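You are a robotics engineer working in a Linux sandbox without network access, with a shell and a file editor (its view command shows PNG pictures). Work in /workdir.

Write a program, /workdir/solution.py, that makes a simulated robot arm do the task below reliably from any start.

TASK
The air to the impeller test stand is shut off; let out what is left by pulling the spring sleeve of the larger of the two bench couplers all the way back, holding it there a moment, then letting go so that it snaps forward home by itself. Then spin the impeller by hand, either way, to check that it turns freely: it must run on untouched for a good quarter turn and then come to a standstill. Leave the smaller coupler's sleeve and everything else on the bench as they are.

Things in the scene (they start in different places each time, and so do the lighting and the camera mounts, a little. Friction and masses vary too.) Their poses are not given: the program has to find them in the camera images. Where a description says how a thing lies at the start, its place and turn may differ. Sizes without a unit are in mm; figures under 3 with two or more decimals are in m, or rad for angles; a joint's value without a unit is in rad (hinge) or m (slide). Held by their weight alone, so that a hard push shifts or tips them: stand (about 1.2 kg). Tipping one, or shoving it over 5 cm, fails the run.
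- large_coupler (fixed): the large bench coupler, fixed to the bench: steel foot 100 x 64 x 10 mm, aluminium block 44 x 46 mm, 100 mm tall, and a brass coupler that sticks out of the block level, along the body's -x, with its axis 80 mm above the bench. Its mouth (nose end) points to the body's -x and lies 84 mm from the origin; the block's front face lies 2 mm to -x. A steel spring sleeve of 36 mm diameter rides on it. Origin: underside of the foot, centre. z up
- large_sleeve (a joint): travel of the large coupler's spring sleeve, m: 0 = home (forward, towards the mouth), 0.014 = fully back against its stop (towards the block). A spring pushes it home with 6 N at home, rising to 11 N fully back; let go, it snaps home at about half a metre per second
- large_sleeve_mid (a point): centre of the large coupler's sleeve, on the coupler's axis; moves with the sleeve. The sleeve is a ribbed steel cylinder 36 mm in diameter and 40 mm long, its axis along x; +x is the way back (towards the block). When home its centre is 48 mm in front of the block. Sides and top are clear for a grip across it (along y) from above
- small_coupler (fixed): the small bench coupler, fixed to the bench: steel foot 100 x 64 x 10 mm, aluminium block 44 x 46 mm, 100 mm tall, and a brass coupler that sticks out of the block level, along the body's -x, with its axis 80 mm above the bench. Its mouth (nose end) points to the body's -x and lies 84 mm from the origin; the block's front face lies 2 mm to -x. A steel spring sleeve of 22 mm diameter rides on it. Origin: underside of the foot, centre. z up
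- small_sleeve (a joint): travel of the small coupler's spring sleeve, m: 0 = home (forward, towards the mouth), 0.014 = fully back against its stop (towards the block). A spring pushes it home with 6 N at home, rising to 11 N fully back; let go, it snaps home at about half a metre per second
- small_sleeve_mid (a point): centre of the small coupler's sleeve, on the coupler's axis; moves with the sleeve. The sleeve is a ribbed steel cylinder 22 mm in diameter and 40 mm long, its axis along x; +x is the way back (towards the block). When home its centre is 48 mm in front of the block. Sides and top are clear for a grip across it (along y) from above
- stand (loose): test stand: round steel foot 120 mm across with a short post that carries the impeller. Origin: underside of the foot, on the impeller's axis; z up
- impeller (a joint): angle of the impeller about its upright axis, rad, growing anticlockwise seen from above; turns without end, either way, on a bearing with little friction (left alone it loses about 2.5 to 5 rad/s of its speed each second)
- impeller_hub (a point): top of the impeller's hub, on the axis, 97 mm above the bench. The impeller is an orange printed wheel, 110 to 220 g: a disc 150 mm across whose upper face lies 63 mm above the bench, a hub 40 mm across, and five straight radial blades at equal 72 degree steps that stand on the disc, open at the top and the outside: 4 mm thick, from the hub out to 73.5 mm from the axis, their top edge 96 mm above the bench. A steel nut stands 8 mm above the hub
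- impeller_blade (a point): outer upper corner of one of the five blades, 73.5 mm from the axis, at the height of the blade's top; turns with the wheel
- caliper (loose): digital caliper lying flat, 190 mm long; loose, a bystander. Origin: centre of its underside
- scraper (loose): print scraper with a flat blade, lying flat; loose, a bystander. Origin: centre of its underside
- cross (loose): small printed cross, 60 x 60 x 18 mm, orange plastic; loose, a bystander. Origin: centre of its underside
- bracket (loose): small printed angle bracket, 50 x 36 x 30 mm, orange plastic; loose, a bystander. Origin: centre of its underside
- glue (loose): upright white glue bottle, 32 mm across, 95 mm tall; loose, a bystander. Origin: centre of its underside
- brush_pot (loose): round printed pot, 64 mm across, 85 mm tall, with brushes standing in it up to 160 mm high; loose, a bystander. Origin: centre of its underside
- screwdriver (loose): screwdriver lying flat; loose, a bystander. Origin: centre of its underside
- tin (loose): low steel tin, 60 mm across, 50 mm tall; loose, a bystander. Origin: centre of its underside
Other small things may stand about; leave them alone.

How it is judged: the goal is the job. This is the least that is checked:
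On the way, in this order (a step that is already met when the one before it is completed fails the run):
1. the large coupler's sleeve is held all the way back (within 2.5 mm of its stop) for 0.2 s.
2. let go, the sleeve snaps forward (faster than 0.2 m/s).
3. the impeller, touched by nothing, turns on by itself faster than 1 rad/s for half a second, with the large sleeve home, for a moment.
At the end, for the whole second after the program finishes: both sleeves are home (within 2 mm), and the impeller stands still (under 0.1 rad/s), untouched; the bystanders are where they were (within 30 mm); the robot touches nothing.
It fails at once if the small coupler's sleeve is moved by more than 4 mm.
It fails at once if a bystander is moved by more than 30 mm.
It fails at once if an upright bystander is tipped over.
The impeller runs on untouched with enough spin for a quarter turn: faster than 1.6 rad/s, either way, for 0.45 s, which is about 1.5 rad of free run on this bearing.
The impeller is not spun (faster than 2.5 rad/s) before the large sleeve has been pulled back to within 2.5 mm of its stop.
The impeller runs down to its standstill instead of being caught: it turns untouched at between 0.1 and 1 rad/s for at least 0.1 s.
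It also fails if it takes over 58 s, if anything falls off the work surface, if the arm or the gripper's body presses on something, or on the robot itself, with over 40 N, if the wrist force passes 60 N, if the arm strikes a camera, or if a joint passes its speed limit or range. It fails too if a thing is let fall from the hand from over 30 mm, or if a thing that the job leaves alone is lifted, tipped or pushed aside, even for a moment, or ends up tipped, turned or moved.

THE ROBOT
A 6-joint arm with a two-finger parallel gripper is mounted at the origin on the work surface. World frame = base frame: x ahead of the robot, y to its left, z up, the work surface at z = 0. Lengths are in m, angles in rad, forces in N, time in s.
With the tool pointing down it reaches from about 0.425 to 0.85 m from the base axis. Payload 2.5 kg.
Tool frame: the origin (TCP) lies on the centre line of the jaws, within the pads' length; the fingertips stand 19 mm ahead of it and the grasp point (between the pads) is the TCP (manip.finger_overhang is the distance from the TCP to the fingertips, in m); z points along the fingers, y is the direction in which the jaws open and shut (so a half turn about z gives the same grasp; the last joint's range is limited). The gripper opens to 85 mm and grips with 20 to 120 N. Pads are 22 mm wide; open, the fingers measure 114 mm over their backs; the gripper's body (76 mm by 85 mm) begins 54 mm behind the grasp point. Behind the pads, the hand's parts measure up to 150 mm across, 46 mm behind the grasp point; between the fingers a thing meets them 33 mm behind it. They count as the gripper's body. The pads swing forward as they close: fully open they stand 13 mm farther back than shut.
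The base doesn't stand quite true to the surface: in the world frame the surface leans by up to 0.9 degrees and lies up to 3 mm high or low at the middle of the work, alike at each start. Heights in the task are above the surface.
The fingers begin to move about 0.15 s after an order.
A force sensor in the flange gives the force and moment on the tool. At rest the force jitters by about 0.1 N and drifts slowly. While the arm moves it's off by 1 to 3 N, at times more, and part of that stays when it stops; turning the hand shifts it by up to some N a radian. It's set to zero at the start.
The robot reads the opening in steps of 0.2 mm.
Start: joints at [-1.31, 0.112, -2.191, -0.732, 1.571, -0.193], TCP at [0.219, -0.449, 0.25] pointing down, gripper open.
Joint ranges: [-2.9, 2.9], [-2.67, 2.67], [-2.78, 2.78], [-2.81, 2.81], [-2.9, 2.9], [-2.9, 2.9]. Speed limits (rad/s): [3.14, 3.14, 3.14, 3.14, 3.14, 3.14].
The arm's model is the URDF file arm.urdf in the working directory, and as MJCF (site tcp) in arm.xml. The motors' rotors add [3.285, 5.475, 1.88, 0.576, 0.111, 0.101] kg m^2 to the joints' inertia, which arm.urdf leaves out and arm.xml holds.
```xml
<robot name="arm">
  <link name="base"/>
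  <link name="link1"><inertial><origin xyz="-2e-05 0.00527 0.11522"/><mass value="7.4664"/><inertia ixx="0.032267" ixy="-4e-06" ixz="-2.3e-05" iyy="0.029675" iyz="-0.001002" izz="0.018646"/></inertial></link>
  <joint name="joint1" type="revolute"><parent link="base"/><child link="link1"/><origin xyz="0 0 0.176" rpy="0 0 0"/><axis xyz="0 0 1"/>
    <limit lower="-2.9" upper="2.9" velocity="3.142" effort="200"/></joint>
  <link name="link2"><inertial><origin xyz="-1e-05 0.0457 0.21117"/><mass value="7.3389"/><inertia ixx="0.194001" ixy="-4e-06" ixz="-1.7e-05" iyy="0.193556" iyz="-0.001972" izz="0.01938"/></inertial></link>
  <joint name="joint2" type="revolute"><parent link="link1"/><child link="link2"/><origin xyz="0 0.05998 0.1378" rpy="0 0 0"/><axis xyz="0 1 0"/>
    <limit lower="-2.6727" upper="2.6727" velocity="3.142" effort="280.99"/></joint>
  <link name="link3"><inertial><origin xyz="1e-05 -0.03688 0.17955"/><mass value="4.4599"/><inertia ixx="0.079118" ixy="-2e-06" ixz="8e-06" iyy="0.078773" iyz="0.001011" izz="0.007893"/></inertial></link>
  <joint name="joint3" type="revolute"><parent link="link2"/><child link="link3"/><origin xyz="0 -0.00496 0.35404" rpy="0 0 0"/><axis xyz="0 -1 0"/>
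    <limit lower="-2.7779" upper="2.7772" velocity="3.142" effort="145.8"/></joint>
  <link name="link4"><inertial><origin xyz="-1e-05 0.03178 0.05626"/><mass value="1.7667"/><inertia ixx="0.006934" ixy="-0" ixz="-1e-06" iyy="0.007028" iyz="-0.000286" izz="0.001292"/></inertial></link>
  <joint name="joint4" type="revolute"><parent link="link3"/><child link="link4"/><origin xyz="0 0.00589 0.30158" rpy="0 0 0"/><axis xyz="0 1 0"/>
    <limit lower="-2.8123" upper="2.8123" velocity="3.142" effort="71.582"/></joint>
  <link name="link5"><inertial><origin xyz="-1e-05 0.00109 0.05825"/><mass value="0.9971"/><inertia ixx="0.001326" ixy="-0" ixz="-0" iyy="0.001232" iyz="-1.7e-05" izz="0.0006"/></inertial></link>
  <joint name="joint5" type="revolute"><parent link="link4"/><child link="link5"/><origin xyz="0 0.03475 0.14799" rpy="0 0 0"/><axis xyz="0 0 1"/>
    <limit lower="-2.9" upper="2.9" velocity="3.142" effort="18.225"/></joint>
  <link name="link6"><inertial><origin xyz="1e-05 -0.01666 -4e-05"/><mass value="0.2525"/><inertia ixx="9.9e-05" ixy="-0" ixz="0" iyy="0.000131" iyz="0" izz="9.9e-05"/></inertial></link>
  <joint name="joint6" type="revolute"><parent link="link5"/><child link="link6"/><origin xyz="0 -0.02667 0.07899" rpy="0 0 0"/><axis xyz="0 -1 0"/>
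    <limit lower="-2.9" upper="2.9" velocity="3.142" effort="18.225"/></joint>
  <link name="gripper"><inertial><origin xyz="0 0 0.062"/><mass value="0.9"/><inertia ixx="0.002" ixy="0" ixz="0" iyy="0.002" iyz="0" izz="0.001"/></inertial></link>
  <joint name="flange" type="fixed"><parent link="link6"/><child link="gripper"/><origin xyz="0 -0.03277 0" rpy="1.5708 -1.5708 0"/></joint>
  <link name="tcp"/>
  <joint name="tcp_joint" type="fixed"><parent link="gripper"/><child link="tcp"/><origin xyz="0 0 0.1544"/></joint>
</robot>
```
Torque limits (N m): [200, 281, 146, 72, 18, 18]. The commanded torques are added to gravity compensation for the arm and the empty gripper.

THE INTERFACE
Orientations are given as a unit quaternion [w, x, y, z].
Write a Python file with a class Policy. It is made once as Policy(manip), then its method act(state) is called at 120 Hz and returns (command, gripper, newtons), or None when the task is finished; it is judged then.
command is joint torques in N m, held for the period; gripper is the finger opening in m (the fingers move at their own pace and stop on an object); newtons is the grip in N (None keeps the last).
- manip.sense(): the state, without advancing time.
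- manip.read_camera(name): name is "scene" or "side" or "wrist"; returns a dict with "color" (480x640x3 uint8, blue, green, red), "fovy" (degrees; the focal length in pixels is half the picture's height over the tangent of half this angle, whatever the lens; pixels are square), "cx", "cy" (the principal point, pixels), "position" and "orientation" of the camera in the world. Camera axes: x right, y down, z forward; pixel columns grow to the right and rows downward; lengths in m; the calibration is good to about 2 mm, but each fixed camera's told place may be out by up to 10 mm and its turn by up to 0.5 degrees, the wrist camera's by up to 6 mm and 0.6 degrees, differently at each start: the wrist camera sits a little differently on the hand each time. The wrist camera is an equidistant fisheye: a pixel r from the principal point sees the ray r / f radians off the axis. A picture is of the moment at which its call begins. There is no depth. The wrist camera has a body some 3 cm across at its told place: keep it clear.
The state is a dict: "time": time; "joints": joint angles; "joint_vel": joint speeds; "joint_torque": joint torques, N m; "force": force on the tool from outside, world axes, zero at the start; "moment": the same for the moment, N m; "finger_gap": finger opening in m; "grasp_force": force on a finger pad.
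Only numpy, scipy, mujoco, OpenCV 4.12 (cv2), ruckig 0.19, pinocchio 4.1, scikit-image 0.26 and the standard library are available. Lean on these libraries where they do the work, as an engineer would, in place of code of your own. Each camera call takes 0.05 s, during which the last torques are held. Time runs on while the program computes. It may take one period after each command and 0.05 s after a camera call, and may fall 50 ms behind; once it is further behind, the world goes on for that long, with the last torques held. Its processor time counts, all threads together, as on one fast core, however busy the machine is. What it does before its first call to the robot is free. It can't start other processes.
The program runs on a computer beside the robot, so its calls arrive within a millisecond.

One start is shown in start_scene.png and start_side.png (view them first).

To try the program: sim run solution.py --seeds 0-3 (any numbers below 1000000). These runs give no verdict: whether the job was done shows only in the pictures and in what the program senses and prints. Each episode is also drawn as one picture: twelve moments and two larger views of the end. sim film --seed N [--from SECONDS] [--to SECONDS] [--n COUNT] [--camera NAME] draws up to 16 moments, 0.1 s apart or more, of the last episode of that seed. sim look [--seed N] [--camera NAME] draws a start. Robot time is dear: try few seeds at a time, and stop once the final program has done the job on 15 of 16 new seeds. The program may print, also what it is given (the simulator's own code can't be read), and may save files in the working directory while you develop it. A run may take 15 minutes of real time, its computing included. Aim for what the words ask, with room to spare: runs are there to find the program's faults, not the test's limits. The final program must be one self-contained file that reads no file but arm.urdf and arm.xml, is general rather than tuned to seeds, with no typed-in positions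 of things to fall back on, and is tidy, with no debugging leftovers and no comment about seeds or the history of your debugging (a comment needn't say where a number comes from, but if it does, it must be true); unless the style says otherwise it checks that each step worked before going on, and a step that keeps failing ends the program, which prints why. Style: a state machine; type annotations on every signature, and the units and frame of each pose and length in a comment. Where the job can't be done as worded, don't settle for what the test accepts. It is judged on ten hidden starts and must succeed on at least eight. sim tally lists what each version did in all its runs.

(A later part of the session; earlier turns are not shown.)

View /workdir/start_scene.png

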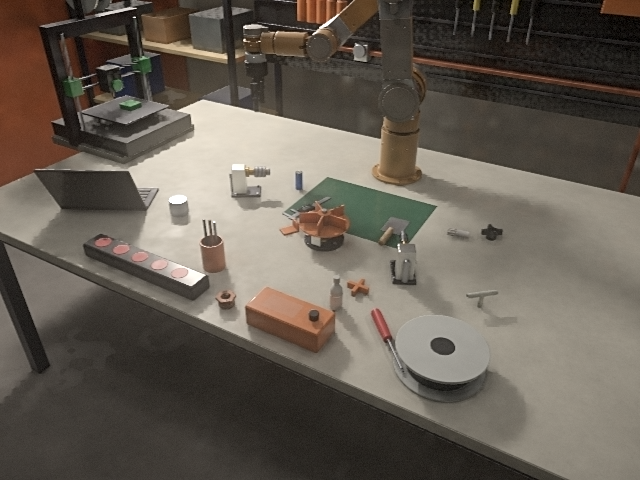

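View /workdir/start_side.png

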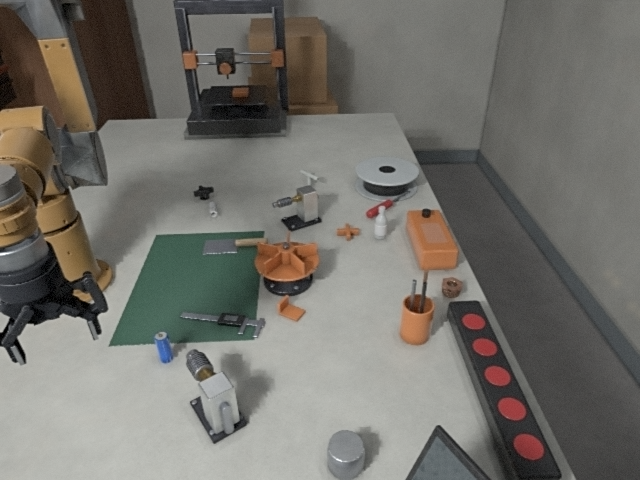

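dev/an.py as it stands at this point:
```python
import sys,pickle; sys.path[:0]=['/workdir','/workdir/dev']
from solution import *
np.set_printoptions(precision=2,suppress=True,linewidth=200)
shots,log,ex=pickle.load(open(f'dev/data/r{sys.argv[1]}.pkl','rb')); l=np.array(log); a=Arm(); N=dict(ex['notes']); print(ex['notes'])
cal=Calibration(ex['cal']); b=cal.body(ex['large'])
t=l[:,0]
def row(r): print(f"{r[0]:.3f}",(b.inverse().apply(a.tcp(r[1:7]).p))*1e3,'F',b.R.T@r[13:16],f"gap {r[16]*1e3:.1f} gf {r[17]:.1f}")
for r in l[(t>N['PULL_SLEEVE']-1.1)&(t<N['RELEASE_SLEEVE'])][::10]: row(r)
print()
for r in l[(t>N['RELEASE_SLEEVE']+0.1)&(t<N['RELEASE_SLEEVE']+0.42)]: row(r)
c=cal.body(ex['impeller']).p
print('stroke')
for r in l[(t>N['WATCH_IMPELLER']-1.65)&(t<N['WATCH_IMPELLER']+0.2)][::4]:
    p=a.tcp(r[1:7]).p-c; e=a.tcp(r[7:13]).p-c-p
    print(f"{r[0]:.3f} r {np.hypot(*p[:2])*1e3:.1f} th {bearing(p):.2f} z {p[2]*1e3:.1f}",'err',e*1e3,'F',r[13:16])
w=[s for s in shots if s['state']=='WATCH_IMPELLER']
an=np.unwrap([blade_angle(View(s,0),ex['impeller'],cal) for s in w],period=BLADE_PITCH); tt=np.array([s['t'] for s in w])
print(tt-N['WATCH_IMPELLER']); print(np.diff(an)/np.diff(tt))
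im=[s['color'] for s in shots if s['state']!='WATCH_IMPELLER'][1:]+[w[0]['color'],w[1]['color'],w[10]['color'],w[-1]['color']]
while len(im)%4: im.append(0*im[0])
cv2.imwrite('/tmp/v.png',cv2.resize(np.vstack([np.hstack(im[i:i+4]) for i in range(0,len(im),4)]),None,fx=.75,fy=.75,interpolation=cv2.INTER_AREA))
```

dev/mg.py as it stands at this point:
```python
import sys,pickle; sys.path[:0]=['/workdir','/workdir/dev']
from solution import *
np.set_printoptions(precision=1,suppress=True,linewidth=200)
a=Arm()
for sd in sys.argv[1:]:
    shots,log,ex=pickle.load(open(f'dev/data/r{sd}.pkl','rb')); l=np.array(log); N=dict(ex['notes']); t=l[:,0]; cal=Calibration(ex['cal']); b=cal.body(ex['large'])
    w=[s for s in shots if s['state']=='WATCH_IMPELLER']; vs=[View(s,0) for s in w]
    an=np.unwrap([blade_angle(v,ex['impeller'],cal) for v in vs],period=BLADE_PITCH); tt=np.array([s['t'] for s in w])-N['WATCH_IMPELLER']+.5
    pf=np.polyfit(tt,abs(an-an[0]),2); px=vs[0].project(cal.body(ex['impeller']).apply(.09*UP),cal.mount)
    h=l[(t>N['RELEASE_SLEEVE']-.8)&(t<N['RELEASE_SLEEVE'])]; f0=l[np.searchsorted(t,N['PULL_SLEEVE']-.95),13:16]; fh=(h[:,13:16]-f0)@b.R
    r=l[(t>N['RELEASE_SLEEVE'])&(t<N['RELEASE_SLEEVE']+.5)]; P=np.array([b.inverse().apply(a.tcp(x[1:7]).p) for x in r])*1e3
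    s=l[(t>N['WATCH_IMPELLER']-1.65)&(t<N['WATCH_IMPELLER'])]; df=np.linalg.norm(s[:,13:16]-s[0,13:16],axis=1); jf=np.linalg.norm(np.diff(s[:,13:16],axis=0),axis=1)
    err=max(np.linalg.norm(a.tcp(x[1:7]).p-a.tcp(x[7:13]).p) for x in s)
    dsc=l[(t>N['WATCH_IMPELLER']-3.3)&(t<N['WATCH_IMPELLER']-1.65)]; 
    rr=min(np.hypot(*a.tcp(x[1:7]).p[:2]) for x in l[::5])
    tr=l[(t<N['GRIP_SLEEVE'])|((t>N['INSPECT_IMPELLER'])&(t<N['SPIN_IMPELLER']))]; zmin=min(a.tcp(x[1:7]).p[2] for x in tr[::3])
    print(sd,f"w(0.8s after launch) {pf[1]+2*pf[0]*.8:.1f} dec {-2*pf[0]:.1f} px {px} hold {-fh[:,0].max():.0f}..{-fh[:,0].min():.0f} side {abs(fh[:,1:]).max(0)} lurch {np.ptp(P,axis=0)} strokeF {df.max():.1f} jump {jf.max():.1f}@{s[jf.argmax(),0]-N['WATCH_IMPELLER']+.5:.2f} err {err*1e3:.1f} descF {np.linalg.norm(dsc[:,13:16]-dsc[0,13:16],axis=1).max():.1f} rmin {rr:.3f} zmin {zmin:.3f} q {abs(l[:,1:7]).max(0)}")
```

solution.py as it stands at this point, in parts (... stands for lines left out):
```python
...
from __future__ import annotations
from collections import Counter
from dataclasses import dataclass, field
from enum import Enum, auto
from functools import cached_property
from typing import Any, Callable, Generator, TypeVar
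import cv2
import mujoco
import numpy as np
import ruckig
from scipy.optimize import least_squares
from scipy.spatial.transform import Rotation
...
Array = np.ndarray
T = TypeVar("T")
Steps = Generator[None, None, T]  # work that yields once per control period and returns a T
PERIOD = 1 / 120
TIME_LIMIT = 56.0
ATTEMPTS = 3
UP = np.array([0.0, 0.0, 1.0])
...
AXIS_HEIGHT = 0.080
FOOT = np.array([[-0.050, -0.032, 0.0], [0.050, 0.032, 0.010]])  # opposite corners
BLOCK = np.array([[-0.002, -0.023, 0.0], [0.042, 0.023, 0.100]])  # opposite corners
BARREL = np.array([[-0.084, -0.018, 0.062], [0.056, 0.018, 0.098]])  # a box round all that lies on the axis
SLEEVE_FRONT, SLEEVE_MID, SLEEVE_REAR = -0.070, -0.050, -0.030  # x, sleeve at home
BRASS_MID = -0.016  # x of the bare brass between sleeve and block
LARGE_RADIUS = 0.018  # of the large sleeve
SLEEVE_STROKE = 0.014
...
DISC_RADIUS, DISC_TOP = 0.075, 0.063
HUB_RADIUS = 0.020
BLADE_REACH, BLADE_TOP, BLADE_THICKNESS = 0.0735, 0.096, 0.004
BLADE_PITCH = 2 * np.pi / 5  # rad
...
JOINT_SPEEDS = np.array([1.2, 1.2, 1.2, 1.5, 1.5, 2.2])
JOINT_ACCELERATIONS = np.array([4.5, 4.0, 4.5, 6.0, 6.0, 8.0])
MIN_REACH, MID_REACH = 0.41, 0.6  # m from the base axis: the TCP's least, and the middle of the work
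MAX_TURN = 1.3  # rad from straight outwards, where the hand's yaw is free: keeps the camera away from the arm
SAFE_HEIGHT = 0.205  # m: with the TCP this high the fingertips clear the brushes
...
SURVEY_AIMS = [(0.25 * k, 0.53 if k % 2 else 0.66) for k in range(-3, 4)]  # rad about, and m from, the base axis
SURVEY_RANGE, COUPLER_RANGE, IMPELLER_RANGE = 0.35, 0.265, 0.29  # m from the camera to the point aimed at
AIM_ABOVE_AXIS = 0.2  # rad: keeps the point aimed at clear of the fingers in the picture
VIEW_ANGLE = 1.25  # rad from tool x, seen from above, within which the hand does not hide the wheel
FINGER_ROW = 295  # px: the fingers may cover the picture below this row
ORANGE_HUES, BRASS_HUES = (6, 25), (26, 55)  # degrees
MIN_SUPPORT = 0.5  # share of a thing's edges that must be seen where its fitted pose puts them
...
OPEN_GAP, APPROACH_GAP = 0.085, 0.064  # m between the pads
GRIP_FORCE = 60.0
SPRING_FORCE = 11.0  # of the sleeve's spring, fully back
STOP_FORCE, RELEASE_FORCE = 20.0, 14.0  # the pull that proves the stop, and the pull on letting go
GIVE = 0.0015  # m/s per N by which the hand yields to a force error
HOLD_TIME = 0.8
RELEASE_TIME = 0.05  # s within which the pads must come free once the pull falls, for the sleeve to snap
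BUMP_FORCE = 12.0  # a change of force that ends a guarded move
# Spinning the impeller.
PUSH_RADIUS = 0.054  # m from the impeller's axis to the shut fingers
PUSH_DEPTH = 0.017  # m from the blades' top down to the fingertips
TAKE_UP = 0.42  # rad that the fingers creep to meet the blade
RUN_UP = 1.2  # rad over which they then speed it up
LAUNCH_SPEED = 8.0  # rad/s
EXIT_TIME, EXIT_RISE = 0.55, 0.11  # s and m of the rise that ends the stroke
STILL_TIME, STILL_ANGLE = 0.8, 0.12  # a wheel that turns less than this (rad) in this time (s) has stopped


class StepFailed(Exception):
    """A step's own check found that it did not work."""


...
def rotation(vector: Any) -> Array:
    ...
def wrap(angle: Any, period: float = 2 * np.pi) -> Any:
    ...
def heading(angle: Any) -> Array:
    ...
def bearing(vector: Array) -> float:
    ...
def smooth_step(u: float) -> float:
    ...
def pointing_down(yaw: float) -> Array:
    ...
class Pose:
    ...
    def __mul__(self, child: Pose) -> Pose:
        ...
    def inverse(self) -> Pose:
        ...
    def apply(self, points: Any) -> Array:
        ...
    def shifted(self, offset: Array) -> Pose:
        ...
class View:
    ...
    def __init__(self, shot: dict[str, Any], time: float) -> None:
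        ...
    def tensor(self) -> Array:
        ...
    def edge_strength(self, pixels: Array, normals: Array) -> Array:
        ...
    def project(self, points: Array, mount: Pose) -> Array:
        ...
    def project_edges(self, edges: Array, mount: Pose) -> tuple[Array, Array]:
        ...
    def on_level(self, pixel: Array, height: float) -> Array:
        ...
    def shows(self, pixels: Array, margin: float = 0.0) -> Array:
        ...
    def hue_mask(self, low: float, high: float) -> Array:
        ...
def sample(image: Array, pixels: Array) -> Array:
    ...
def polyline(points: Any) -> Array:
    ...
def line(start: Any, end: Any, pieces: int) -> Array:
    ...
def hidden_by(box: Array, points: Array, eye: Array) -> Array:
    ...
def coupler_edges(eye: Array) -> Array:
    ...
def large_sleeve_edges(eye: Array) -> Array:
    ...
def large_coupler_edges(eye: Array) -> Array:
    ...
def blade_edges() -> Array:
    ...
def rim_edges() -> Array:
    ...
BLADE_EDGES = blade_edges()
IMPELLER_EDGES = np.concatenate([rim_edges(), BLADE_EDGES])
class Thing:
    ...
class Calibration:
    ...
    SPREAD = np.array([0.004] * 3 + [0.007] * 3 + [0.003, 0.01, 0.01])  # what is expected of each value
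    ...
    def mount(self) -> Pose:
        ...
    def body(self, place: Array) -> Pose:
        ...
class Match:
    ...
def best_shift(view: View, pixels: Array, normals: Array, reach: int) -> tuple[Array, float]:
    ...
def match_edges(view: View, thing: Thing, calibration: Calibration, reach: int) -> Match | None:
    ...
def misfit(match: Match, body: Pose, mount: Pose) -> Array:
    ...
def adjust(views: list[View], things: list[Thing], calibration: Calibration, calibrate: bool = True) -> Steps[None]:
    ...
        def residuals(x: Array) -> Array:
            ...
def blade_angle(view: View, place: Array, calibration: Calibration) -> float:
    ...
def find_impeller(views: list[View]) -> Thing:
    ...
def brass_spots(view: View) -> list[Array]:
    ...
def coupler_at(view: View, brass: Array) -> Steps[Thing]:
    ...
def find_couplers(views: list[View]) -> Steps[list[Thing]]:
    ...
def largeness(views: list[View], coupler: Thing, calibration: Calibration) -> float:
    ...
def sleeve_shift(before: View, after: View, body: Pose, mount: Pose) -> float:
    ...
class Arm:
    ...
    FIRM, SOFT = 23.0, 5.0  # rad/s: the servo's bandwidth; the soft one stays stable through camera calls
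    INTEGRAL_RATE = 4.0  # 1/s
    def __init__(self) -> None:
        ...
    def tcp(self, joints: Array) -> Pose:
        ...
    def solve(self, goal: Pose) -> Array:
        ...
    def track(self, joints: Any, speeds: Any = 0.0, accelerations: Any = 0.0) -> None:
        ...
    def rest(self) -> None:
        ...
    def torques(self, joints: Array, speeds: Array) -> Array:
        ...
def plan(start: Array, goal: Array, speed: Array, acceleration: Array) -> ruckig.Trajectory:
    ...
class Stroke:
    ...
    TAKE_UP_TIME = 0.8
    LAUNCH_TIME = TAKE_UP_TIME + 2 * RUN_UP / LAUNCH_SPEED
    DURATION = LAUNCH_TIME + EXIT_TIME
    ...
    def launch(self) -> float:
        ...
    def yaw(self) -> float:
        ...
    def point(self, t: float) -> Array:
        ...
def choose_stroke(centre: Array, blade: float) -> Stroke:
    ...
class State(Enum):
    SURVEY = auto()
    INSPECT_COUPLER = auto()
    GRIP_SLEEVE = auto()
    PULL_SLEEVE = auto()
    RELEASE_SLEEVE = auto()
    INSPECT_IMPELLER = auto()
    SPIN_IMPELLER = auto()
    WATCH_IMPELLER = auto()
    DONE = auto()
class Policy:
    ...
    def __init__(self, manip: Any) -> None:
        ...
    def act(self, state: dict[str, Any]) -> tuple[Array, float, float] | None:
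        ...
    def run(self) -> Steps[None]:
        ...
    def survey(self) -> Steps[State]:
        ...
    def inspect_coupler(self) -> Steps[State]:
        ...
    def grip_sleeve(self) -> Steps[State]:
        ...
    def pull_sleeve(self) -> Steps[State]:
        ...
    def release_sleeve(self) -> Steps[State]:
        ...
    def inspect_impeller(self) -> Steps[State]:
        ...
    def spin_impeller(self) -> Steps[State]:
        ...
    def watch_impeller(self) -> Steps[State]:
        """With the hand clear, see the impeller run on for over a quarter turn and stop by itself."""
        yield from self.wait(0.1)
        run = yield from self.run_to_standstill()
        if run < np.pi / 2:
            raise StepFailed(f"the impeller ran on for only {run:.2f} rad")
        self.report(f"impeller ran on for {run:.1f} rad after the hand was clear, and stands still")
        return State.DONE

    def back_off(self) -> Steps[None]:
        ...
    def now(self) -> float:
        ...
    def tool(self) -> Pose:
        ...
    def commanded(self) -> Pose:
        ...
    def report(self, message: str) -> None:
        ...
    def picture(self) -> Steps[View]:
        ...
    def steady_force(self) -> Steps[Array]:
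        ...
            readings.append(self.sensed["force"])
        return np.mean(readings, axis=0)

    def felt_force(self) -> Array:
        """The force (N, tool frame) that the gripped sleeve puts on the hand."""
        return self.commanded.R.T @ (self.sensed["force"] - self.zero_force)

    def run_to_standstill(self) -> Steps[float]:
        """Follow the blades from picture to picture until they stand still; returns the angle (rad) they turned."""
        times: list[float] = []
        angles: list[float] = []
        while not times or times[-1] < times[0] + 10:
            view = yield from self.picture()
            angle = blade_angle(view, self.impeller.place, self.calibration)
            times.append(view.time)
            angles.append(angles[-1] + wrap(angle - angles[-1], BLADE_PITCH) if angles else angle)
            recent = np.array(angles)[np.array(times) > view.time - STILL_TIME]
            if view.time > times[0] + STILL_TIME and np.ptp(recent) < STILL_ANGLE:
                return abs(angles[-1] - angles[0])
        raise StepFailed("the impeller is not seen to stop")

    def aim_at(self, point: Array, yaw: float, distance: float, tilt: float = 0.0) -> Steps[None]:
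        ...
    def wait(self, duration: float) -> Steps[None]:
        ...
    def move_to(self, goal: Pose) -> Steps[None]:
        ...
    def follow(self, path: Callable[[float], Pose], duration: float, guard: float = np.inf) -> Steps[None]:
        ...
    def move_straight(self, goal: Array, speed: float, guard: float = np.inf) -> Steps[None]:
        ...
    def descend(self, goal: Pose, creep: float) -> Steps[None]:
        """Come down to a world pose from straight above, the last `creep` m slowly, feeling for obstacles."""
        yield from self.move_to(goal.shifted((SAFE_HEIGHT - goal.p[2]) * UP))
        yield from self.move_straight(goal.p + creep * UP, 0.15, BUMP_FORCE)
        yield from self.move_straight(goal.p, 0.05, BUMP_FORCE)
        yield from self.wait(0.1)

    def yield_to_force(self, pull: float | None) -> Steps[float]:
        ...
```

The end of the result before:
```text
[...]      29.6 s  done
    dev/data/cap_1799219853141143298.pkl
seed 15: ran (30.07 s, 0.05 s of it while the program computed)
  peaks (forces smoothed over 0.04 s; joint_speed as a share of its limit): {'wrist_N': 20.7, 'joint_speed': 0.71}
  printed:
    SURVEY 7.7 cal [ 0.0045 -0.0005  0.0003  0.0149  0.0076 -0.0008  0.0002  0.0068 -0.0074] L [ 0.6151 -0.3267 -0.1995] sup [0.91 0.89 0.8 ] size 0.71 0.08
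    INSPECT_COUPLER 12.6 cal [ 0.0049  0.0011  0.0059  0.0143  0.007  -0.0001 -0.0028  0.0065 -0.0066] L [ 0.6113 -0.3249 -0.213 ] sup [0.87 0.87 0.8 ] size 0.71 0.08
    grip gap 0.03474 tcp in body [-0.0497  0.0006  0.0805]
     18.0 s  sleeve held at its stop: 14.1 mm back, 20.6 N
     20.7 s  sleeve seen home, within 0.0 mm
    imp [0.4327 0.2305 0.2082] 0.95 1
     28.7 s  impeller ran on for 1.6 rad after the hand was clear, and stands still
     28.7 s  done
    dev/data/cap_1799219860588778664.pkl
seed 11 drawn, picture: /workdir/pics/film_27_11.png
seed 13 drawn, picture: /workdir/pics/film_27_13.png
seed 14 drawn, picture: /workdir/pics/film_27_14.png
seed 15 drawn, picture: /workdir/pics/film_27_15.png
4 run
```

```bash
cd /workdir; sed -i "s/N\['WATCH_IMPELLER'\]+.5/N['WATCH_IMPELLER']+.55/g" dev/mg.py; python3 dev/mg.py 11 13 14 15; python3 dev/an.py 15 | sed -n '/stroke/,$p' | tail -32; python3 -c "
import pickle;print(pickle.load(open('dev/data/r15.pkl','rb'))[2]['notes'])"; sim film --seed 15 --from 25.2 --to 26.7 --n 16 --camera wrist
```

```text
11 w(0.8s after launch) 4.2 dec 5.0 px [130.  193.6] hold 16..21 side [1.  7.1] lurch [0.1 0.  0.1] strokeF 7.7 jump 3.3@-0.00 err 4.9 descF 2.7 rmin 0.415 zmin 0.205 q [1.3 0.8 2.5 1.4 1.6 1.4]
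13 w(0.8s after launch) 5.7 dec 3.5 px [478.1 180.2] hold 16..22 side [0.6 4.5] lurch [0.1 0.  0.1] strokeF 7.5 jump 5.1@-0.18 err 1.7 descF 2.5 rmin 0.469 zmin 0.205 q [1.3 0.7 2.4 1.5 1.6 1.4]
14 w(0.8s after launch) 6.1 dec 4.4 px [452.3 133.4] hold 16..21 side [0.8 7.1] lurch [0.1 0.  0.1] strokeF 5.9 jump 3.8@-0.00 err 3.0 descF 3.0 rmin 0.490 zmin 0.205 q [1.3 0.8 2.3 1.3 1.6 1.4]
15 w(0.8s after launch) 3.3 dec 5.3 px [115.6 185.7] hold 17..21 side [2.  4.7] lurch [0.  0.1 0.1] strokeF 5.6 jump 2.8@-0.01 err 1.6 descF 3.1 rmin 0.435 zmin 0.205 q [1.3 0.9 2.6 1.6 1.6 1.4]
26.342 r 54.1 th 2.53 z 98.0 err [-0.04  0.1   0.02] F [-3.23 -0.96  0.22]
26.375 r 54.1 th 2.53 z 98.0 err [-0.07  0.07  0.01] F [-2.61 -0.47  0.17]
26.408 r 54.1 th 2.54 z 98.1 err [-0.23 -0.14 -0.09] F [-2.3   0.61  0.22]
26.442 r 54.1 th 2.58 z 98.2 err [-0.34 -0.3  -0.2 ] F [-1.53  0.66  1.27]
26.475 r 54.3 th 2.65 z 98.2 err [-0.19 -0.36 -0.18] F [-1.28  0.48  0.25]
26.508 r 54.6 th 2.77 z 98.1 err [ 0.09 -0.45 -0.13] F [-2.32  1.52  0.55]
26.542 r 55.2 th 2.94 z 97.9 err [ 0.61 -0.39  0.1 ] F [-5.74  0.85  1.87]
26.575 r 55.8 th -3.13 z 97.6 err [ 1.12 -0.11  0.42] F [-7.52  1.4   0.82]
26.608 r 56.1 th -2.89 z 97.4 err [1.27 0.28 0.65] F [-7.29  0.34  0.05]
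26.642 r 56.1 th -2.63 z 97.3 err [0.88 0.85 0.67] F [-6.7  -2.02 -0.36]
26.675 r 56.2 th -2.36 z 98.1 err [-0.52  0.8   0.45] F [-2.25 -1.62 -2.87]
26.708 r 60.2 th -2.12 z 101.3 err [-1.2   0.55 -0.26] F [-1.93 -2.15 -1.65]
26.742 r 67.2 th -1.94 z 106.5 err [-0.69  0.15 -1.09] F [-3.46 -1.14 -2.61]
26.775 r 75.3 th -1.81 z 112.9 err [-0.5  -0.18 -1.48] F [-3.52 -0.99 -0.84]
26.808 r 84.2 th -1.70 z 120.6 err [-0.48 -0.09 -1.57] F [-1.92 -2.17 -1.07]
26.842 r 93.0 th -1.62 z 129.3 err [-0.46 -0.08 -1.53] F [-2.05 -2.08 -1.65]
26.875 r 101.1 th -1.57 z 138.9 err [-0.45 -0.14 -1.44] F [-2.83 -1.9   0.41]
26.908 r 108.4 th -1.53 z 149.1 err [-0.45 -0.11 -1.3 ] F [-2.73 -2.03  0.76]
26.942 r 114.8 th -1.49 z 159.3 err [-0.42 -0.08 -1.08] F [-1.82 -1.83  0.01]
26.975 r 120.0 th -1.47 z 169.4 err [-0.42 -0.02 -0.92] F [-2.17 -1.13  0.42]
27.008 r 124.0 th -1.45 z 178.9 err [-0.36 -0.04 -0.72] F [-2.34 -0.41  0.08]
27.042 r 126.9 th -1.44 z 187.5 err [-0.3  -0.08 -0.51] F [-3.74 -1.48  0.9 ]
27.075 r 129.0 th -1.44 z 194.9 err [-0.22 -0.08 -0.36] F [-4.56 -1.05  2.83]
27.108 r 130.2 th -1.43 z 200.8 err [-0.12 -0.09 -0.2 ] F [-3.61 -1.84  2.61]
27.142 r 130.8 th -1.43 z 205.1 err [-0.04 -0.07 -0.08] F [-2.92 -1.43  3.49]
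27.175 r 130.9 th -1.43 z 207.4 err [ 0.09 -0.06  0.06] F [-3.47 -1.22  2.7 ]
27.208 r 131.0 th -1.43 z 207.7 err [ 0.25 -0.05  0.28] F [-2.95 -0.85  2.82]
27.242 r 131.1 th -1.44 z 206.6 err [0.9  0.15 1.44] F [-3.17 -0.73 -0.11]
27.275 r 131.1 th -1.44 z 206.3 err [1.26 0.26 1.74] F [-3.89 -1.   -0.94]
27.308 r 131.0 th -1.44 z 207.2 err [0.64 0.09 0.77] F [-3.85 -1.24  1.1 ]
[0.11 0.17 0.23 0.28 0.34 0.4  0.46 0.52]
[3.89 3.29 3.59 2.99 2.39 2.1  2.39]
[('SURVEY', 0.0083), ('INSPECT_COUPLER', 7.6833), ('GRIP_SLEEVE', 12.6083), ('PULL_SLEEVE', 16.225), ('RELEASE_SLEEVE', 17.975), ('INSPECT_IMPELLER', 20.675), ('SPIN_IMPELLER', 23.125), ('WATCH_IMPELLER', 27.2167)]
picture: /workdir/pics/part_5_15.png
Traceback (most recent call last):
  File "/workdir/dev/an.py", line 19, in <module>
    im=[s['color'] for s in shots if s['state']!='WATCH_IMPELLER'][1:]+[w[0]['color'],w[1]['color'],w[10]['color'],w[-1]['color']]
                                                                                                    ~^^^^
IndexError: list index out of range
```

```bash
cd /workdir; python3 - <<'EOF'
s=open('solution.py').read()
def rep(a,b):
    global s
    assert s.count(a)==1,a
    s=s.replace(a,b)
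def cut(a,b,new):
    global s
    i=s.index(a); j=s.index(b,i); s=s[:i]+new+s[j:]
cut('''        yield from self.wait(0.1)
        run = yield''','''        return State.DONE''','''        clear_at = self.now - EXIT_TIME / 2  # halfway up, the fingertips were well above the blades
        yield from self.wait(0.1)
        times, angles = yield from self.run_to_standstill()
        speed = abs(angles[3] - angles[0]) / (times[3] - times[0])
        run = abs(angles[-1] - angles[0]) + speed * (times[0] - clear_at)  # it was no slower before the pictures
        if run < np.pi / 2 or speed < MIN_SPIN:
            raise StepFailed(f"the impeller ran on for only {run:.2f} rad, seen at {speed:.1f} rad/s")
        self.report(f"impeller seen coasting at {speed:.1f} rad/s; it ran free for over {run:.1f} rad and stands still")
''')
rep('''    def run_to_standstill(self) -> Steps[float]:
        """Follow the blades from picture to picture until they stand still; returns the angle (rad) they turned."""''','''    def run_to_standstill(self) -> Steps[tuple[list[float], list[float]]]:
        """Follow the blades until they stand still; returns the pictures' times (s) and the wheel's angles (rad)."""''')
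rep("return abs(angles[-1] - angles[0])","return times, angles")
rep("STILL_TIME, STILL_ANGLE =","MIN_SPIN = 1.6  # rad/s at which the wheel must still be seen to coast, over half a second after the launch\nSTILL_TIME, STILL_ANGLE =")
open('solution.py','w').write(s)
EOF
cat solution.py; awk 'length>120{print FILENAME": "FNR}' solution.py
```

```text
"""Vent the large bench coupler, then spin the impeller and watch it run down.

Units are m, rad, s and N, and poses are in the world (base) frame, unless a comment says otherwise.
Other frames:
  bench   the world frame, raised and leaned so that the work surface is its plane z = 0
  body    a coupler's or the stand's own frame: origin under its foot, z up; on a coupler +x is the way back
  tool    origin at the TCP, z along the fingers, y along the jaws' travel; the wrist camera is on its +x side
  camera  x right, y down, z forward
"""
from __future__ import annotations

from collections import Counter
from dataclasses import dataclass, field
from enum import Enum, auto
from functools import cached_property
from typing import Any, Callable, Generator, TypeVar

import cv2
import mujoco
import numpy as np
import ruckig
from scipy.optimize import least_squares
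from scipy.spatial.transform import Rotation

cv2.setNumThreads(1)

Array = np.ndarray
T = TypeVar("T")
Steps = Generator[None, None, T]  # work that yields once per control period and returns a T

PERIOD = 1 / 120
TIME_LIMIT = 56.0
ATTEMPTS = 3
UP = np.array([0.0, 0.0, 1.0])

# Couplers: m, body frame.
AXIS_HEIGHT = 0.080
FOOT = np.array([[-0.050, -0.032, 0.0], [0.050, 0.032, 0.010]])  # opposite corners
BLOCK = np.array([[-0.002, -0.023, 0.0], [0.042, 0.023, 0.100]])  # opposite corners
BARREL = np.array([[-0.084, -0.018, 0.062], [0.056, 0.018, 0.098]])  # a box round all that lies on the axis
SLEEVE_FRONT, SLEEVE_MID, SLEEVE_REAR = -0.070, -0.050, -0.030  # x, sleeve at home
BRASS_MID = -0.016  # x of the bare brass between sleeve and block
LARGE_RADIUS = 0.018  # of the large sleeve
SLEEVE_STROKE = 0.014

# Impeller: m, body frame, with a blade along +x.
DISC_RADIUS, DISC_TOP = 0.075, 0.063
HUB_RADIUS = 0.020
BLADE_REACH, BLADE_TOP, BLADE_THICKNESS = 0.0735, 0.096, 0.004
BLADE_PITCH = 2 * np.pi / 5  # rad

# Moving.
JOINT_SPEEDS = np.array([1.2, 1.2, 1.2, 1.5, 1.5, 2.2])
JOINT_ACCELERATIONS = np.array([4.5, 4.0, 4.5, 6.0, 6.0, 8.0])
MIN_REACH, MID_REACH = 0.41, 0.6  # m from the base axis: the TCP's least, and the middle of the work
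MAX_TURN = 1.3  # rad from straight outwards, where the hand's yaw is free: keeps the camera away from the arm
SAFE_HEIGHT = 0.205  # m: with the TCP this high the fingertips clear the brushes

# Looking.
SURVEY_AIMS = [(0.25 * k, 0.53 if k % 2 else 0.66) for k in range(-3, 4)]  # rad about, and m from, the base axis
SURVEY_RANGE, COUPLER_RANGE, IMPELLER_RANGE = 0.35, 0.265, 0.29  # m from the camera to the point aimed at
AIM_ABOVE_AXIS = 0.2  # rad: keeps the point aimed at clear of the fingers in the picture
VIEW_ANGLE = 1.25  # rad from tool x, seen from above, within which the hand does not hide the wheel
FINGER_ROW = 295  # px: the fingers may cover the picture below this row
ORANGE_HUES, BRASS_HUES = (6, 25), (26, 55)  # degrees
MIN_SUPPORT = 0.5  # share of a thing's edges that must be seen where its fitted pose puts them

# Pulling the sleeve.
OPEN_GAP, APPROACH_GAP = 0.085, 0.064  # m between the pads
GRIP_FORCE = 60.0
SPRING_FORCE = 11.0  # of the sleeve's spring, fully back
STOP_FORCE, RELEASE_FORCE = 20.0, 14.0  # the pull that proves the stop, and the pull on letting go
GIVE = 0.0015  # m/s per N by which the hand yields to a force error
HOLD_TIME = 0.8
RELEASE_TIME = 0.05  # s within which the pads must come free once the pull falls, for the sleeve to snap
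BUMP_FORCE = 12.0  # a change of force that ends a guarded move

# Spinning the impeller.
PUSH_RADIUS = 0.054  # m from the impeller's axis to the shut fingers
PUSH_DEPTH = 0.017  # m from the blades' top down to the fingertips
TAKE_UP = 0.42  # rad that the fingers creep to meet the blade
RUN_UP = 1.2  # rad over which they then speed it up
LAUNCH_SPEED = 8.0  # rad/s
EXIT_TIME, EXIT_RISE = 0.55, 0.11  # s and m of the rise that ends the stroke
MIN_SPIN = 1.6  # rad/s at which the wheel must still be seen to coast, over half a second after the launch
STILL_TIME, STILL_ANGLE = 0.8, 0.12  # a wheel that turns less than this (rad) in this time (s) has stopped


class StepFailed(Exception):
    """A step's own check found that it did not work."""


# ---------------------------------------------------------------------------------------------- geometry

def rotation(vector: Any) -> Array:
    """Matrix of a rotation vector (rad)."""
    return cv2.Rodrigues(np.asarray(vector, float))[0]


def wrap(angle: Any, period: float = 2 * np.pi) -> Any:
    """The angle (rad) brought within half a period of zero."""
    return (angle + period / 2) % period - period / 2


def heading(angle: Any) -> Array:
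    """Level unit vectors at the given angles (rad) from +x."""
    return np.stack([np.cos(angle), np.sin(angle), np.zeros_like(angle)], -1)


def bearing(vector: Array) -> float:
    """Angle (rad) of a vector from +x, seen from above."""
    return float(np.arctan2(vector[1], vector[0]))


def smooth_step(u: float) -> float:
    """Minimum-jerk rise from 0 to 1 as u goes from 0 to 1."""
    u = min(max(u, 0.0), 1.0)
    return u ** 3 * (10 - 15 * u + 6 * u * u)


def pointing_down(yaw: float) -> Array:
    """Tool axes in the world with the fingers down and tool x at `yaw` (rad)."""
    return rotation(yaw * UP) @ np.diag([1.0, -1.0, -1.0])


@dataclass(frozen=True)
class Pose:
    """A frame's origin (m) and axes (columns) in its parent frame."""
    p: Array
    R: Array

    def __mul__(self, child: Pose) -> Pose:
        return Pose(self.p + self.R @ child.p, self.R @ child.R)

    def inverse(self) -> Pose:
        return Pose(-self.R.T @ self.p, self.R.T)

    def apply(self, points: Any) -> Array:
        """Points (m) of this frame, in the parent frame."""
        return np.asarray(points) @ self.R.T + self.p

    def shifted(self, offset: Array) -> Pose:
        """The frame moved by `offset` (m, parent frame)."""
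        return Pose(self.p + offset, self.R)


# ---------------------------------------------------------------------------------------------- pictures

class View:
    """One picture of the wrist fisheye, white-balanced on the grey bench."""

    def __init__(self, shot: dict[str, Any], time: float) -> None:
        self.time = time
        axes = Rotation.from_quat(shot["orientation"], scalar_first=True).as_matrix()
        self.told = Pose(np.asarray(shot["position"], float), axes)  # camera in the world
        self.focal = shot["color"].shape[0] / 2 / np.tan(np.radians(shot["fovy"]) / 2)  # px
        self.centre = np.array([shot["cx"], shot["cy"]])  # px
        image = cv2.GaussianBlur(shot["color"].astype(np.float32), (0, 0), 0.8)
        pixels = image[:FINGER_ROW:6, ::6].reshape(-1, 3)
        grey = pixels[np.ptp(pixels, axis=1) < 0.3 * pixels.max(axis=1)]
        white = np.median(grey if len(grey) else pixels, axis=0)
        self.image = cv2.transform(image, np.diag(1 / np.maximum(white, 1.0)))  # BGR, the bench near 1

    @cached_property
    def tensor(self) -> Array:
        """Structure tensor (xx, xy, yy) of the colours, with highlights cut and the dark parts brought out."""
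        root = cv2.sqrt(np.minimum(self.image, 1.2) + 0.05)
        gx, gy = (cv2.Sobel(root, cv2.CV_32F, k, 1 - k, scale=1 / 8) for k in (1, 0))
        return cv2.merge([cv2.transform(a * b, np.full((1, 3), 1 / 3)) for a, b in ((gx, gx), (gx, gy), (gy, gy))])

    def edge_strength(self, pixels: Array, normals: Array) -> Array:
        """How much faster the colour changes along the unit `normals` than across them, per px."""
        xx, xy, yy = np.moveaxis(sample(self.tensor, pixels), -1, 0)
        nx, ny = normals[..., 0], normals[..., 1]
        along = np.maximum(xx * nx * nx + 2 * xy * nx * ny + yy * ny * ny, 0)
        return np.maximum(np.sqrt(along) - np.sqrt(np.maximum(xx + yy - along, 0)), 0)

    def project(self, points: Array, mount: Pose) -> Array:
        """Pixels of world points (m); `mount` is the true camera in the told camera frame."""
        local = (self.told * mount).inverse().apply(points)
        off_axis = np.maximum(np.hypot(local[..., 0], local[..., 1]), 1e-9)
        return self.centre + local[..., :2] * (self.focal * np.arctan2(off_axis, local[..., 2]) / off_axis)[..., None]

    def project_edges(self, edges: Array, mount: Pose) -> tuple[Array, Array]:
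        """Pixels of the middles of short world segments (..., 2 ends, 3; m), and their unit normals there."""
        ends = self.project(edges, mount)
        normals = (ends[..., 1, :] - ends[..., 0, :])[..., ::-1] * (1, -1)
        return ends.mean(-2), normals / np.maximum(np.linalg.norm(normals, axis=-1, keepdims=True), 1e-9)

    def on_level(self, pixel: Array, height: float) -> Array:
        """World point (m) at z = `height` that a pixel sees, going by the told camera pose."""
        offset = (pixel - self.centre) / self.focal
        angle = np.linalg.norm(offset)
        ray = self.told.R @ np.append(offset * np.sinc(angle / np.pi), np.cos(angle))
        return self.told.p + ray * (height - self.told.p[2]) / ray[2]

    def shows(self, pixels: Array, margin: float = 0.0) -> Array:
        """Which pixels lie in the picture, clear of the fingers, by `margin` (px)."""
        return np.all((pixels >= margin) & (pixels < np.array([self.image.shape[1], FINGER_ROW]) - 1 - margin), -1)

    def hue_mask(self, low: float, high: float) -> Array:
        """Strongly coloured pixels with a hue between `low` and `high` (degrees)."""
        return cv2.inRange(cv2.cvtColor(self.image, cv2.COLOR_BGR2HSV), (low, 0.23, 0.12), (high, 1.0, 100.0))


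def sample(image: Array, pixels: Array) -> Array:
    """The image interpolated at an array of (column, row) pixels."""
    grid = pixels.reshape(pixels.shape[0], -1, 2).astype(np.float32)
    return cv2.remap(image, grid, None, cv2.INTER_LINEAR).reshape(pixels.shape[:-1] + image.shape[2:])


# ---------------------------------------------------------------------------------------------- edge models

def polyline(points: Any) -> Array:
    """The segments (n, 2 ends, 3) between successive points."""
    points = np.asarray(points)
    return np.stack([points[:-1], points[1:]], 1)


def line(start: Any, end: Any, pieces: int) -> Array:
    """A straight edge cut into segments, its corners left out."""
    return polyline(np.linspace(start, end, pieces + 3))[1:-1]


def hidden_by(box: Array, points: Array, eye: Array) -> Array:
    """Which points an axis-aligned box (two corners) hides from the eye; m, all in one frame."""
    crossings = (box[:, None] - points) / (eye - points + 1e-12)
    return np.maximum(crossings.min(0).max(1), 0) < crossings.max(0).min(1)


def coupler_edges(eye: Array) -> Array:
    """Edges of the block and foot, which both couplers have alike, that show from `eye`; m, body frame."""
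    order = ((0, 0), (1, 0), (1, 1), (0, 1), (0, 0))
    top, foot = [], []
    for (i, j), (k, m) in zip(order, order[1:]):
        top.append(line((BLOCK[i, 0], BLOCK[j, 1], BLOCK[1, 2]), (BLOCK[k, 0], BLOCK[m, 1], BLOCK[1, 2]), 12))
        start, end = np.array([FOOT[i, 0], FOOT[j, 1], 0.0]), np.array([FOOT[k, 0], FOOT[m, 1], 0.0])
        side_shows = (eye - (start + end) / 2) @ (start + end) > 0
        lift = 0.0 if side_shows else FOOT[1, 2] * UP
        foot.append(line(start + lift, end + lift, 20))
    foot = np.concatenate(foot)
    pad = np.array([[-0.002], [0.002]])
    hidden = hidden_by(BLOCK + pad, foot[:, 0], eye) | hidden_by(BARREL + pad, foot[:, 0], eye)
    return np.concatenate([*top, foot[~hidden]])


def large_sleeve_edges(eye: Array) -> Array:
    """The two long sides of the large sleeve's outline, at home, as seen from `eye`; m, body frame."""
    toward = np.arctan2(eye[2] - AXIS_HEIGHT, eye[1])
    spread = np.arccos(LARGE_RADIUS / np.hypot(eye[2] - AXIS_HEIGHT, eye[1]))
    sides = [(LARGE_RADIUS * np.cos(angle), AXIS_HEIGHT + LARGE_RADIUS * np.sin(angle))
             for angle in (toward - spread, toward + spread)]
    return np.concatenate([line((SLEEVE_FRONT, *side), (SLEEVE_REAR, *side), 14) for side in sides])


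def large_coupler_edges(eye: Array) -> Array:
    """Edges of the large coupler, sleeve included, that show from `eye`; m, body frame."""
    return np.concatenate([coupler_edges(eye), large_sleeve_edges(eye)])


def blade_edges() -> Array:
    """Both upper edges of each blade; m, body frame."""
    blade = np.concatenate([line((HUB_RADIUS, y, BLADE_TOP), (BLADE_REACH, y, BLADE_TOP), 8)
                            for y in (-BLADE_THICKNESS / 2, BLADE_THICKNESS / 2)])
    return np.concatenate([blade @ rotation(k * BLADE_PITCH * UP).T for k in range(5)])


def rim_edges() -> Array:
    """The rims of the impeller's disc and hub; m, body frame."""
    return np.concatenate([polyline(radius * heading(np.linspace(0, 2 * np.pi, pieces + 1)) + height * UP)
                           for radius, height, pieces in ((DISC_RADIUS, DISC_TOP, 90), (HUB_RADIUS, BLADE_TOP, 20))])


BLADE_EDGES = blade_edges()
IMPELLER_EDGES = np.concatenate([rim_edges(), BLADE_EDGES])


# ---------------------------------------------------------------------------------------------- scene

@dataclass
class Thing:
    """A coupler or the impeller."""
    place: Array  # x, y (m) and yaw (rad) of the body in the bench frame
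    edges: Callable[[Array], Array]  # the edges that show from a given eye; m, body frame
    support: float = 0.0  # share of its edges that the pictures bear out


@dataclass
class Calibration:
    """The small errors of the set-up that are fitted along with the things' places."""
    values: Array = field(default_factory=lambda: np.zeros(9))
    SPREAD = np.array([0.004] * 3 + [0.007] * 3 + [0.003, 0.01, 0.01])  # what is expected of each value

    @property
    def mount(self) -> Pose:
        """The true camera in the told camera frame: values 0-2 (m) and 3-5 (rotation vector, rad)."""
        return Pose(self.values[:3], rotation(self.values[3:6]))

    def body(self, place: Array) -> Pose:
        """World pose of a body at `place`; value 6 is the bench's height mid-work (m), 7-8 its lean (rad)."""
        lean, pivot = rotation([*self.values[7:9], 0.0]), np.array([MID_REACH, 0.0, 0.0])
        bench = Pose(pivot - lean @ pivot + self.values[6] * UP, lean)
        return bench * Pose(np.array([place[0], place[1], 0.0]), rotation(place[2] * UP))


@dataclass
class Match:
    """Edges of one thing, and where one picture shows them."""
    view: View
    edges: Array  # m, body frame
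    pixels: Array
    normals: Array
    tried: int  # edges looked for, found or not


def best_shift(view: View, pixels: Array, normals: Array, reach: int) -> tuple[Array, float]:
    """The shift (px, within `reach`) that lays projected edges best on the picture, and its score from 0 to 1."""
    steps = np.linspace(-reach, reach, reach + 1)
    shifts = np.stack(np.meshgrid(steps, steps), -1).reshape(-1, 1, 2)
    strength = view.edge_strength(pixels + shifts, normals)
    scores = (strength / (strength + 0.015)).mean(1)
< truncated lines 322-624 >
...eller, State.INSPECT_IMPELLER),
            State.WATCH_IMPELLER: (self.watch_impeller, State.INSPECT_IMPELLER),
        }
        self.machine = self.run()

    def act(self, state: dict[str, Any]) -> tuple[Array, float, float] | None:
        self.sensed = state
        if self.now > TIME_LIMIT:
            self.report("giving up: out of time")
            return None
        try:
            next(self.machine)
        except StopIteration:
            return None
        return self.arm.torques(np.asarray(state["joints"]), np.asarray(state["joint_vel"])), self.gap, GRIP_FORCE

    def run(self) -> Steps[None]:
        self.arm.target[0] = self.sensed["joints"]
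        self.camera = self.tool.inverse() * (yield from self.picture()).told
        state, failures = State.SURVEY, Counter()
        while state is not State.DONE:
            work, retry = self.states[state]
            try:
                state = yield from work()
            except StepFailed as reason:
                self.report(f"{state.name} failed: {reason}")
                yield from self.back_off()
                failures[state] += 1
                if failures[state] == ATTEMPTS:
                    self.report(f"giving up: {state.name} failed {ATTEMPTS} times")
                    return
                state = retry
        self.report("done")

    # ------------------------------------------------------------------------------------------ states

    def survey(self) -> Steps[State]:
        """Look over the bench; find the impeller and the couplers, and tell the large one from the small."""
        self.views, self.calibration = [], Calibration()
        for angle, radius in SURVEY_AIMS:
            yield from self.aim_at(radius * heading(angle) + AXIS_HEIGHT * UP, angle, SURVEY_RANGE)
            self.views.append((yield from self.picture()))
        self.impeller = find_impeller(self.views)
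        yield
        nearest = min(self.views, key=lambda view: np.linalg.norm(view.told.p[:2] - self.impeller.place[:2]))
        self.impeller.place[2] = blade_angle(nearest, self.impeller.place, self.calibration)
        couplers = yield from find_couplers(self.views)
        yield from adjust(self.views, [*couplers, self.impeller], self.calibration)
        sizes = [largeness(self.views, coupler, self.calibration) for coupler in couplers]
        if np.ptp(sizes) < 0.15:
            raise StepFailed("the two couplers look the same size")
        self.small, self.large = (couplers[i] for i in np.argsort(sizes))
        self.large.edges = large_coupler_edges
        return State.INSPECT_COUPLER

    def inspect_coupler(self) -> Steps[State]:
        """Look at the large coupler from three sides, which also shows how the camera sits on the hand."""
        brass = self.calibration.body(self.large.place).apply((BRASS_MID, 0, AXIS_HEIGHT))
        yaw = self.large.place[2]
        side = np.copysign(MAX_TURN, wrap(yaw - bearing(brass)))
        for turn, tilt in ((bearing(brass) - side, 0.25), (bearing(brass) + side, -0.25), (yaw, 0.0)):
            yield from self.aim_at(brass, turn, COUPLER_RANGE, tilt)
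            self.views.append((yield from self.picture()))
        self.hover = self.commanded
        yield from adjust(self.views, [self.large, self.small, self.impeller], self.calibration)
        if self.large.support < MIN_SUPPORT:
            raise StepFailed(f"only {self.large.support:.0%} of the coupler's edges fit")
        if largeness(self.views[-3:], self.large, self.calibration) < 0.3:
            raise StepFailed("from close by the sleeve does not look like the large one")
        return State.GRIP_SLEEVE

    def grip_sleeve(self) -> Steps[State]:
        """Come down over the sleeve and close on it, letting it centre the hand."""
        grasp = self.calibration.body(self.large.place) * Pose(np.array([SLEEVE_MID, 0, AXIS_HEIGHT]), pointing_down(0))
        self.gap = APPROACH_GAP
        yield from self.descend(grasp, 0.05)
        self.zero_force = yield from self.steady_force()
        self.free_bias = self.arm.bias.copy()
        self.gap = 0.0
        start = self.now
        while self.now < start + 0.9:
            yield from self.yield_to_force(None)
        if abs(self.sensed["finger_gap"] - 2 * LARGE_RADIUS) > 0.004:
            raise StepFailed(f"the fingers stopped {self.sensed['finger_gap'] * 1e3:.1f} mm apart")
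        return State.PULL_SLEEVE

    def pull_sleeve(self) -> Steps[State]:
        """Pull the sleeve back until its stop is felt, and hold it there."""
        home, start, slack_at = self.tool, self.now, self.now
        while self.now < slack_at + HOLD_TIME:
            pull = yield from self.yield_to_force(STOP_FORCE)
            travel = home.R[:, 0] @ (self.tool.p - home.p)
            if pull < 0.8 * STOP_FORCE:
                slack_at = self.now
            if travel > SLEEVE_STROKE + 0.006 or self.now > start + 5:
                raise StepFailed(f"no stop felt in {travel * 1e3:.1f} mm: the grip slips")
        if travel < SLEEVE_STROKE - 0.0015:
            raise StepFailed(f"the sleeve sticks after {travel * 1e3:.1f} mm")
        self.report(f"sleeve held at its stop: {travel * 1e3:.1f} mm back, {pull:.1f} N")
        return State.RELEASE_SLEEVE

    def release_sleeve(self) -> Steps[State]:
        """Ease the pull and open the fingers where they are, so that the spring alone takes the sleeve home."""
        start = self.now
        while self.now < start + 0.7:
            yield from self.yield_to_force(RELEASE_FORCE)
        self.gap = APPROACH_GAP
        start = held_at = self.now
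        while self.sensed["grasp_force"] > 0.05 * GRIP_FORCE:
            if self.now > start + 1.0:
                raise StepFailed("the fingers do not open")
            if -self.felt_force()[0] > 0.7 * SPRING_FORCE:
                held_at = self.now
            yield from self.wait(PERIOD / 2)
        self.arm.bias = self.free_bias.copy()  # else the servo keeps pulling, and the hand lurches at the block
        if self.now - held_at > RELEASE_TIME:
            raise StepFailed(f"the pads dragged on the sleeve for {self.now - held_at:.2f} s")
        yield from self.wait(0.4)
        yield from self.move_straight(self.commanded.p + 0.06 * UP, 0.25)
        yield from self.move_to(self.hover)
        view = yield from self.picture()
        shift = sleeve_shift(self.views[-1], view, self.calibration.body(self.large.place), self.calibration.mount)
        if abs(shift) > 0.0015:
            raise StepFailed(f"the sleeve stays {shift * 1e3:.1f} mm from home")
        self.report(f"sleeve seen home, within {abs(shift) * 1e3:.1f} mm")
        return State.INSPECT_IMPELLER

    def inspect_impeller(self) -> Steps[State]:
        """Find the impeller's axis and blades from close by, and plan the stroke."""
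        self.gap = 0.0
        hub = self.calibration.body(self.impeller.place).apply(DISC_TOP * UP)
        yield from self.aim_at(hub, bearing(hub), IMPELLER_RANGE)
        yield from self.run_to_standstill()
        view = yield from self.picture()
        self.impeller.place[2] = blade_angle(view, self.impeller.place, self.calibration)
        yield from adjust([view], [self.impeller], self.calibration, calibrate=False)
        if self.impeller.support < MIN_SUPPORT:
            raise StepFailed(f"only {self.impeller.support:.0%} of the impeller's edges fit")
        height = BLADE_TOP - PUSH_DEPTH + self.manip.finger_overhang
        self.stroke = choose_stroke(self.calibration.body(self.impeller.place).apply(height * UP), self.impeller.place[2])
        return State.SPIN_IMPELLER

    def spin_impeller(self) -> Steps[State]:
        """Put the shut fingers between two blades and fling the wheel round."""
        axes = pointing_down(self.stroke.yaw)
        yield from self.descend(Pose(self.stroke.point(0), axes), PUSH_DEPTH + 0.015)
        yield from self.follow(lambda t: Pose(self.stroke.point(t), axes), Stroke.DURATION, 2 * BUMP_FORCE)
        return State.WATCH_IMPELLER

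    def watch_impeller(self) -> Steps[State]:
        """With the hand clear, see the impeller run on for over a quarter turn and stop by itself."""
        clear_at = self.now - EXIT_TIME / 2  # halfway up, the fingertips were well above the blades
        yield from self.wait(0.1)
        times, angles = yield from self.run_to_standstill()
        speed = abs(angles[3] - angles[0]) / (times[3] - times[0])
        run = abs(angles[-1] - angles[0]) + speed * (times[0] - clear_at)  # it was no slower before the pictures
        if run < np.pi / 2 or speed < MIN_SPIN:
            raise StepFailed(f"the impeller ran on for only {run:.2f} rad, seen at {speed:.1f} rad/s")
        self.report(f"impeller seen coasting at {speed:.1f} rad/s; it ran free for over {run:.1f} rad and stands still")
        return State.DONE

    def back_off(self) -> Steps[None]:
        """After a failure: let go of the sleeve, if it is held, and rise clear of the bench."""
        self.arm.track(self.sensed["joints"])
        if self.sensed["finger_gap"] > 0.01:
            self.gap = max(self.gap, APPROACH_GAP)
        yield from self.wait(0.6)
        yield from self.move_straight(self.commanded.p + max(SAFE_HEIGHT - self.commanded.p[2], 0.001) * UP, 0.15)

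    # ------------------------------------------------------------------------------------------ sensing

    @property
    def now(self) -> float:
        return self.sensed["time"]

    @property
    def tool(self) -> Pose:
        """The tool's measured world pose."""
        return self.arm.tcp(self.sensed["joints"])

    @property
    def commanded(self) -> Pose:
        """The world pose at which the servo aims the tool."""
        return self.arm.tcp(self.arm.target[0])

    def report(self, message: str) -> None:
        print(f"{self.now:5.1f} s  {message}")

    def picture(self) -> Steps[View]:
        """Take a wrist picture; the arm must be at rest, and is left softly held."""
        self.arm.rest()
        yield
        return View(self.manip.read_camera("wrist"), self.now)

    def steady_force(self) -> Steps[Array]:
        """The force reading (N, world axes) averaged over a short rest."""
        readings = []
        for _ in range(12):
            yield from self.wait(PERIOD / 2)
            readings.append(self.sensed["force"])
        return np.mean(readings, axis=0)

    def felt_force(self) -> Array:
        """The force (N, tool frame) that the gripped sleeve puts on the hand."""
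        return self.commanded.R.T @ (self.sensed["force"] - self.zero_force)

    def run_to_standstill(self) -> Steps[tuple[list[float], list[float]]]:
        """Follow the blades until they stand still; returns the pictures' times (s) and the wheel's angles (rad)."""
        times: list[float] = []
        angles: list[float] = []
        while not times or times[-1] < times[0] + 10:
            view = yield from self.picture()
            angle = blade_angle(view, self.impeller.place, self.calibration)
            times.append(view.time)
            angles.append(angles[-1] + wrap(angle - angles[-1], BLADE_PITCH) if angles else angle)
            recent = np.array(angles)[np.array(times) > view.time - STILL_TIME]
            if view.time > times[0] + STILL_TIME and np.ptp(recent) < STILL_ANGLE:
                return times, angles
        raise StepFailed("the impeller is not seen to stop")

    def aim_at(self, point: Array, yaw: float, distance: float, tilt: float = 0.0) -> Steps[None]:
        """Aim the camera at `point` (m, world) from `distance` m; tool x at `yaw`, pitched up by `tilt` (rad)."""
        axes = pointing_down(yaw) @ rotation((0, tilt, 0))
        ray = np.array([0, -np.sin(AIM_ABOVE_AXIS), np.cos(AIM_ABOVE_AXIS)])
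        place = point - axes @ self.camera.apply(distance * ray)
        place[:2] *= max(1.0, MIN_REACH / np.hypot(*place[:2]))
        place[2] = max(place[2], SAFE_HEIGHT)
        yield from self.move_to(Pose(place, axes))

    # ------------------------------------------------------------------------------------------ motion

    def wait(self, duration: float) -> Steps[None]:
        """Hold the arm firmly where it is."""
        self.arm.track(self.arm.target[0])
        end = self.now + duration
        while self.now < end:
            yield

    def move_to(self, goal: Pose) -> Steps[None]:
        """Move through free space to a world pose, straight in the joints, and settle."""
        yield
        trajectory = plan(self.arm.target[0], self.arm.solve(goal), JOINT_SPEEDS, JOINT_ACCELERATIONS)
        yield
        start = self.now
        while self.now < start + trajectory.duration + 0.2:
            self.arm.track(*trajectory.at_time(min(self.now - start, trajectory.duration)))
            yield

    def follow(self, path: Callable[[float], Pose], duration: float, guard: float = np.inf) -> Steps[None]:
        """Track world poses given over time; fail if the force changes by more than `guard` (N)."""
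        start, force = self.now, np.array(self.sensed["force"])
        while self.now < start + duration + PERIOD:
            if np.linalg.norm(self.sensed["force"] - force) > guard:
                raise StepFailed(f"the hand met something at {self.tool.p.round(3)}")
            before, at, after = (self.arm.solve(path(min(max(self.now - start + k * PERIOD, 0), duration)))
                                 for k in (-1, 0, 1))
            self.arm.track(at, (after - before) / (2 * PERIOD), (after - 2 * at + before) / PERIOD ** 2)
            yield

    def move_straight(self, goal: Array, speed: float, guard: float = np.inf) -> Steps[None]:
        """Move the TCP along a line to `goal` (m, world) without turning it."""
        start = self.commanded
        trajectory = plan(start.p, goal, np.full(3, speed), np.full(3, 1.0))
        yield from self.follow(lambda t: Pose(np.array(trajectory.at_time(t)[0]), start.R), trajectory.duration, guard)

    def descend(self, goal: Pose, creep: float) -> Steps[None]:
        """Come down to a world pose from straight above, the last `creep` m slowly, feeling for obstacles."""
        yield from self.move_to(goal.shifted((SAFE_HEIGHT - goal.p[2]) * UP))
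        yield from self.move_straight(goal.p + creep * UP, 0.15, BUMP_FORCE)
        yield from self.move_straight(goal.p, 0.05, BUMP_FORCE)
        yield from self.wait(0.1)

    def yield_to_force(self, pull: float | None) -> Steps[float]:
        """For one period, give way to sideways forces and seek a `pull` (N) along tool x, or keep x if None.

        Returns the pull that is felt."""
        pose, force = self.commanded, self.felt_force()
        error = np.array([0.0 if pull is None else pull + force[0], force[1], force[2]])
        joints = self.arm.solve(pose.shifted(pose.R @ np.clip(GIVE * error, -0.02, 0.02) * PERIOD))
        self.arm.track(joints, (joints - self.arm.target[0]) / PERIOD)
        yield
        return -force[0]
solution.py: 763
```

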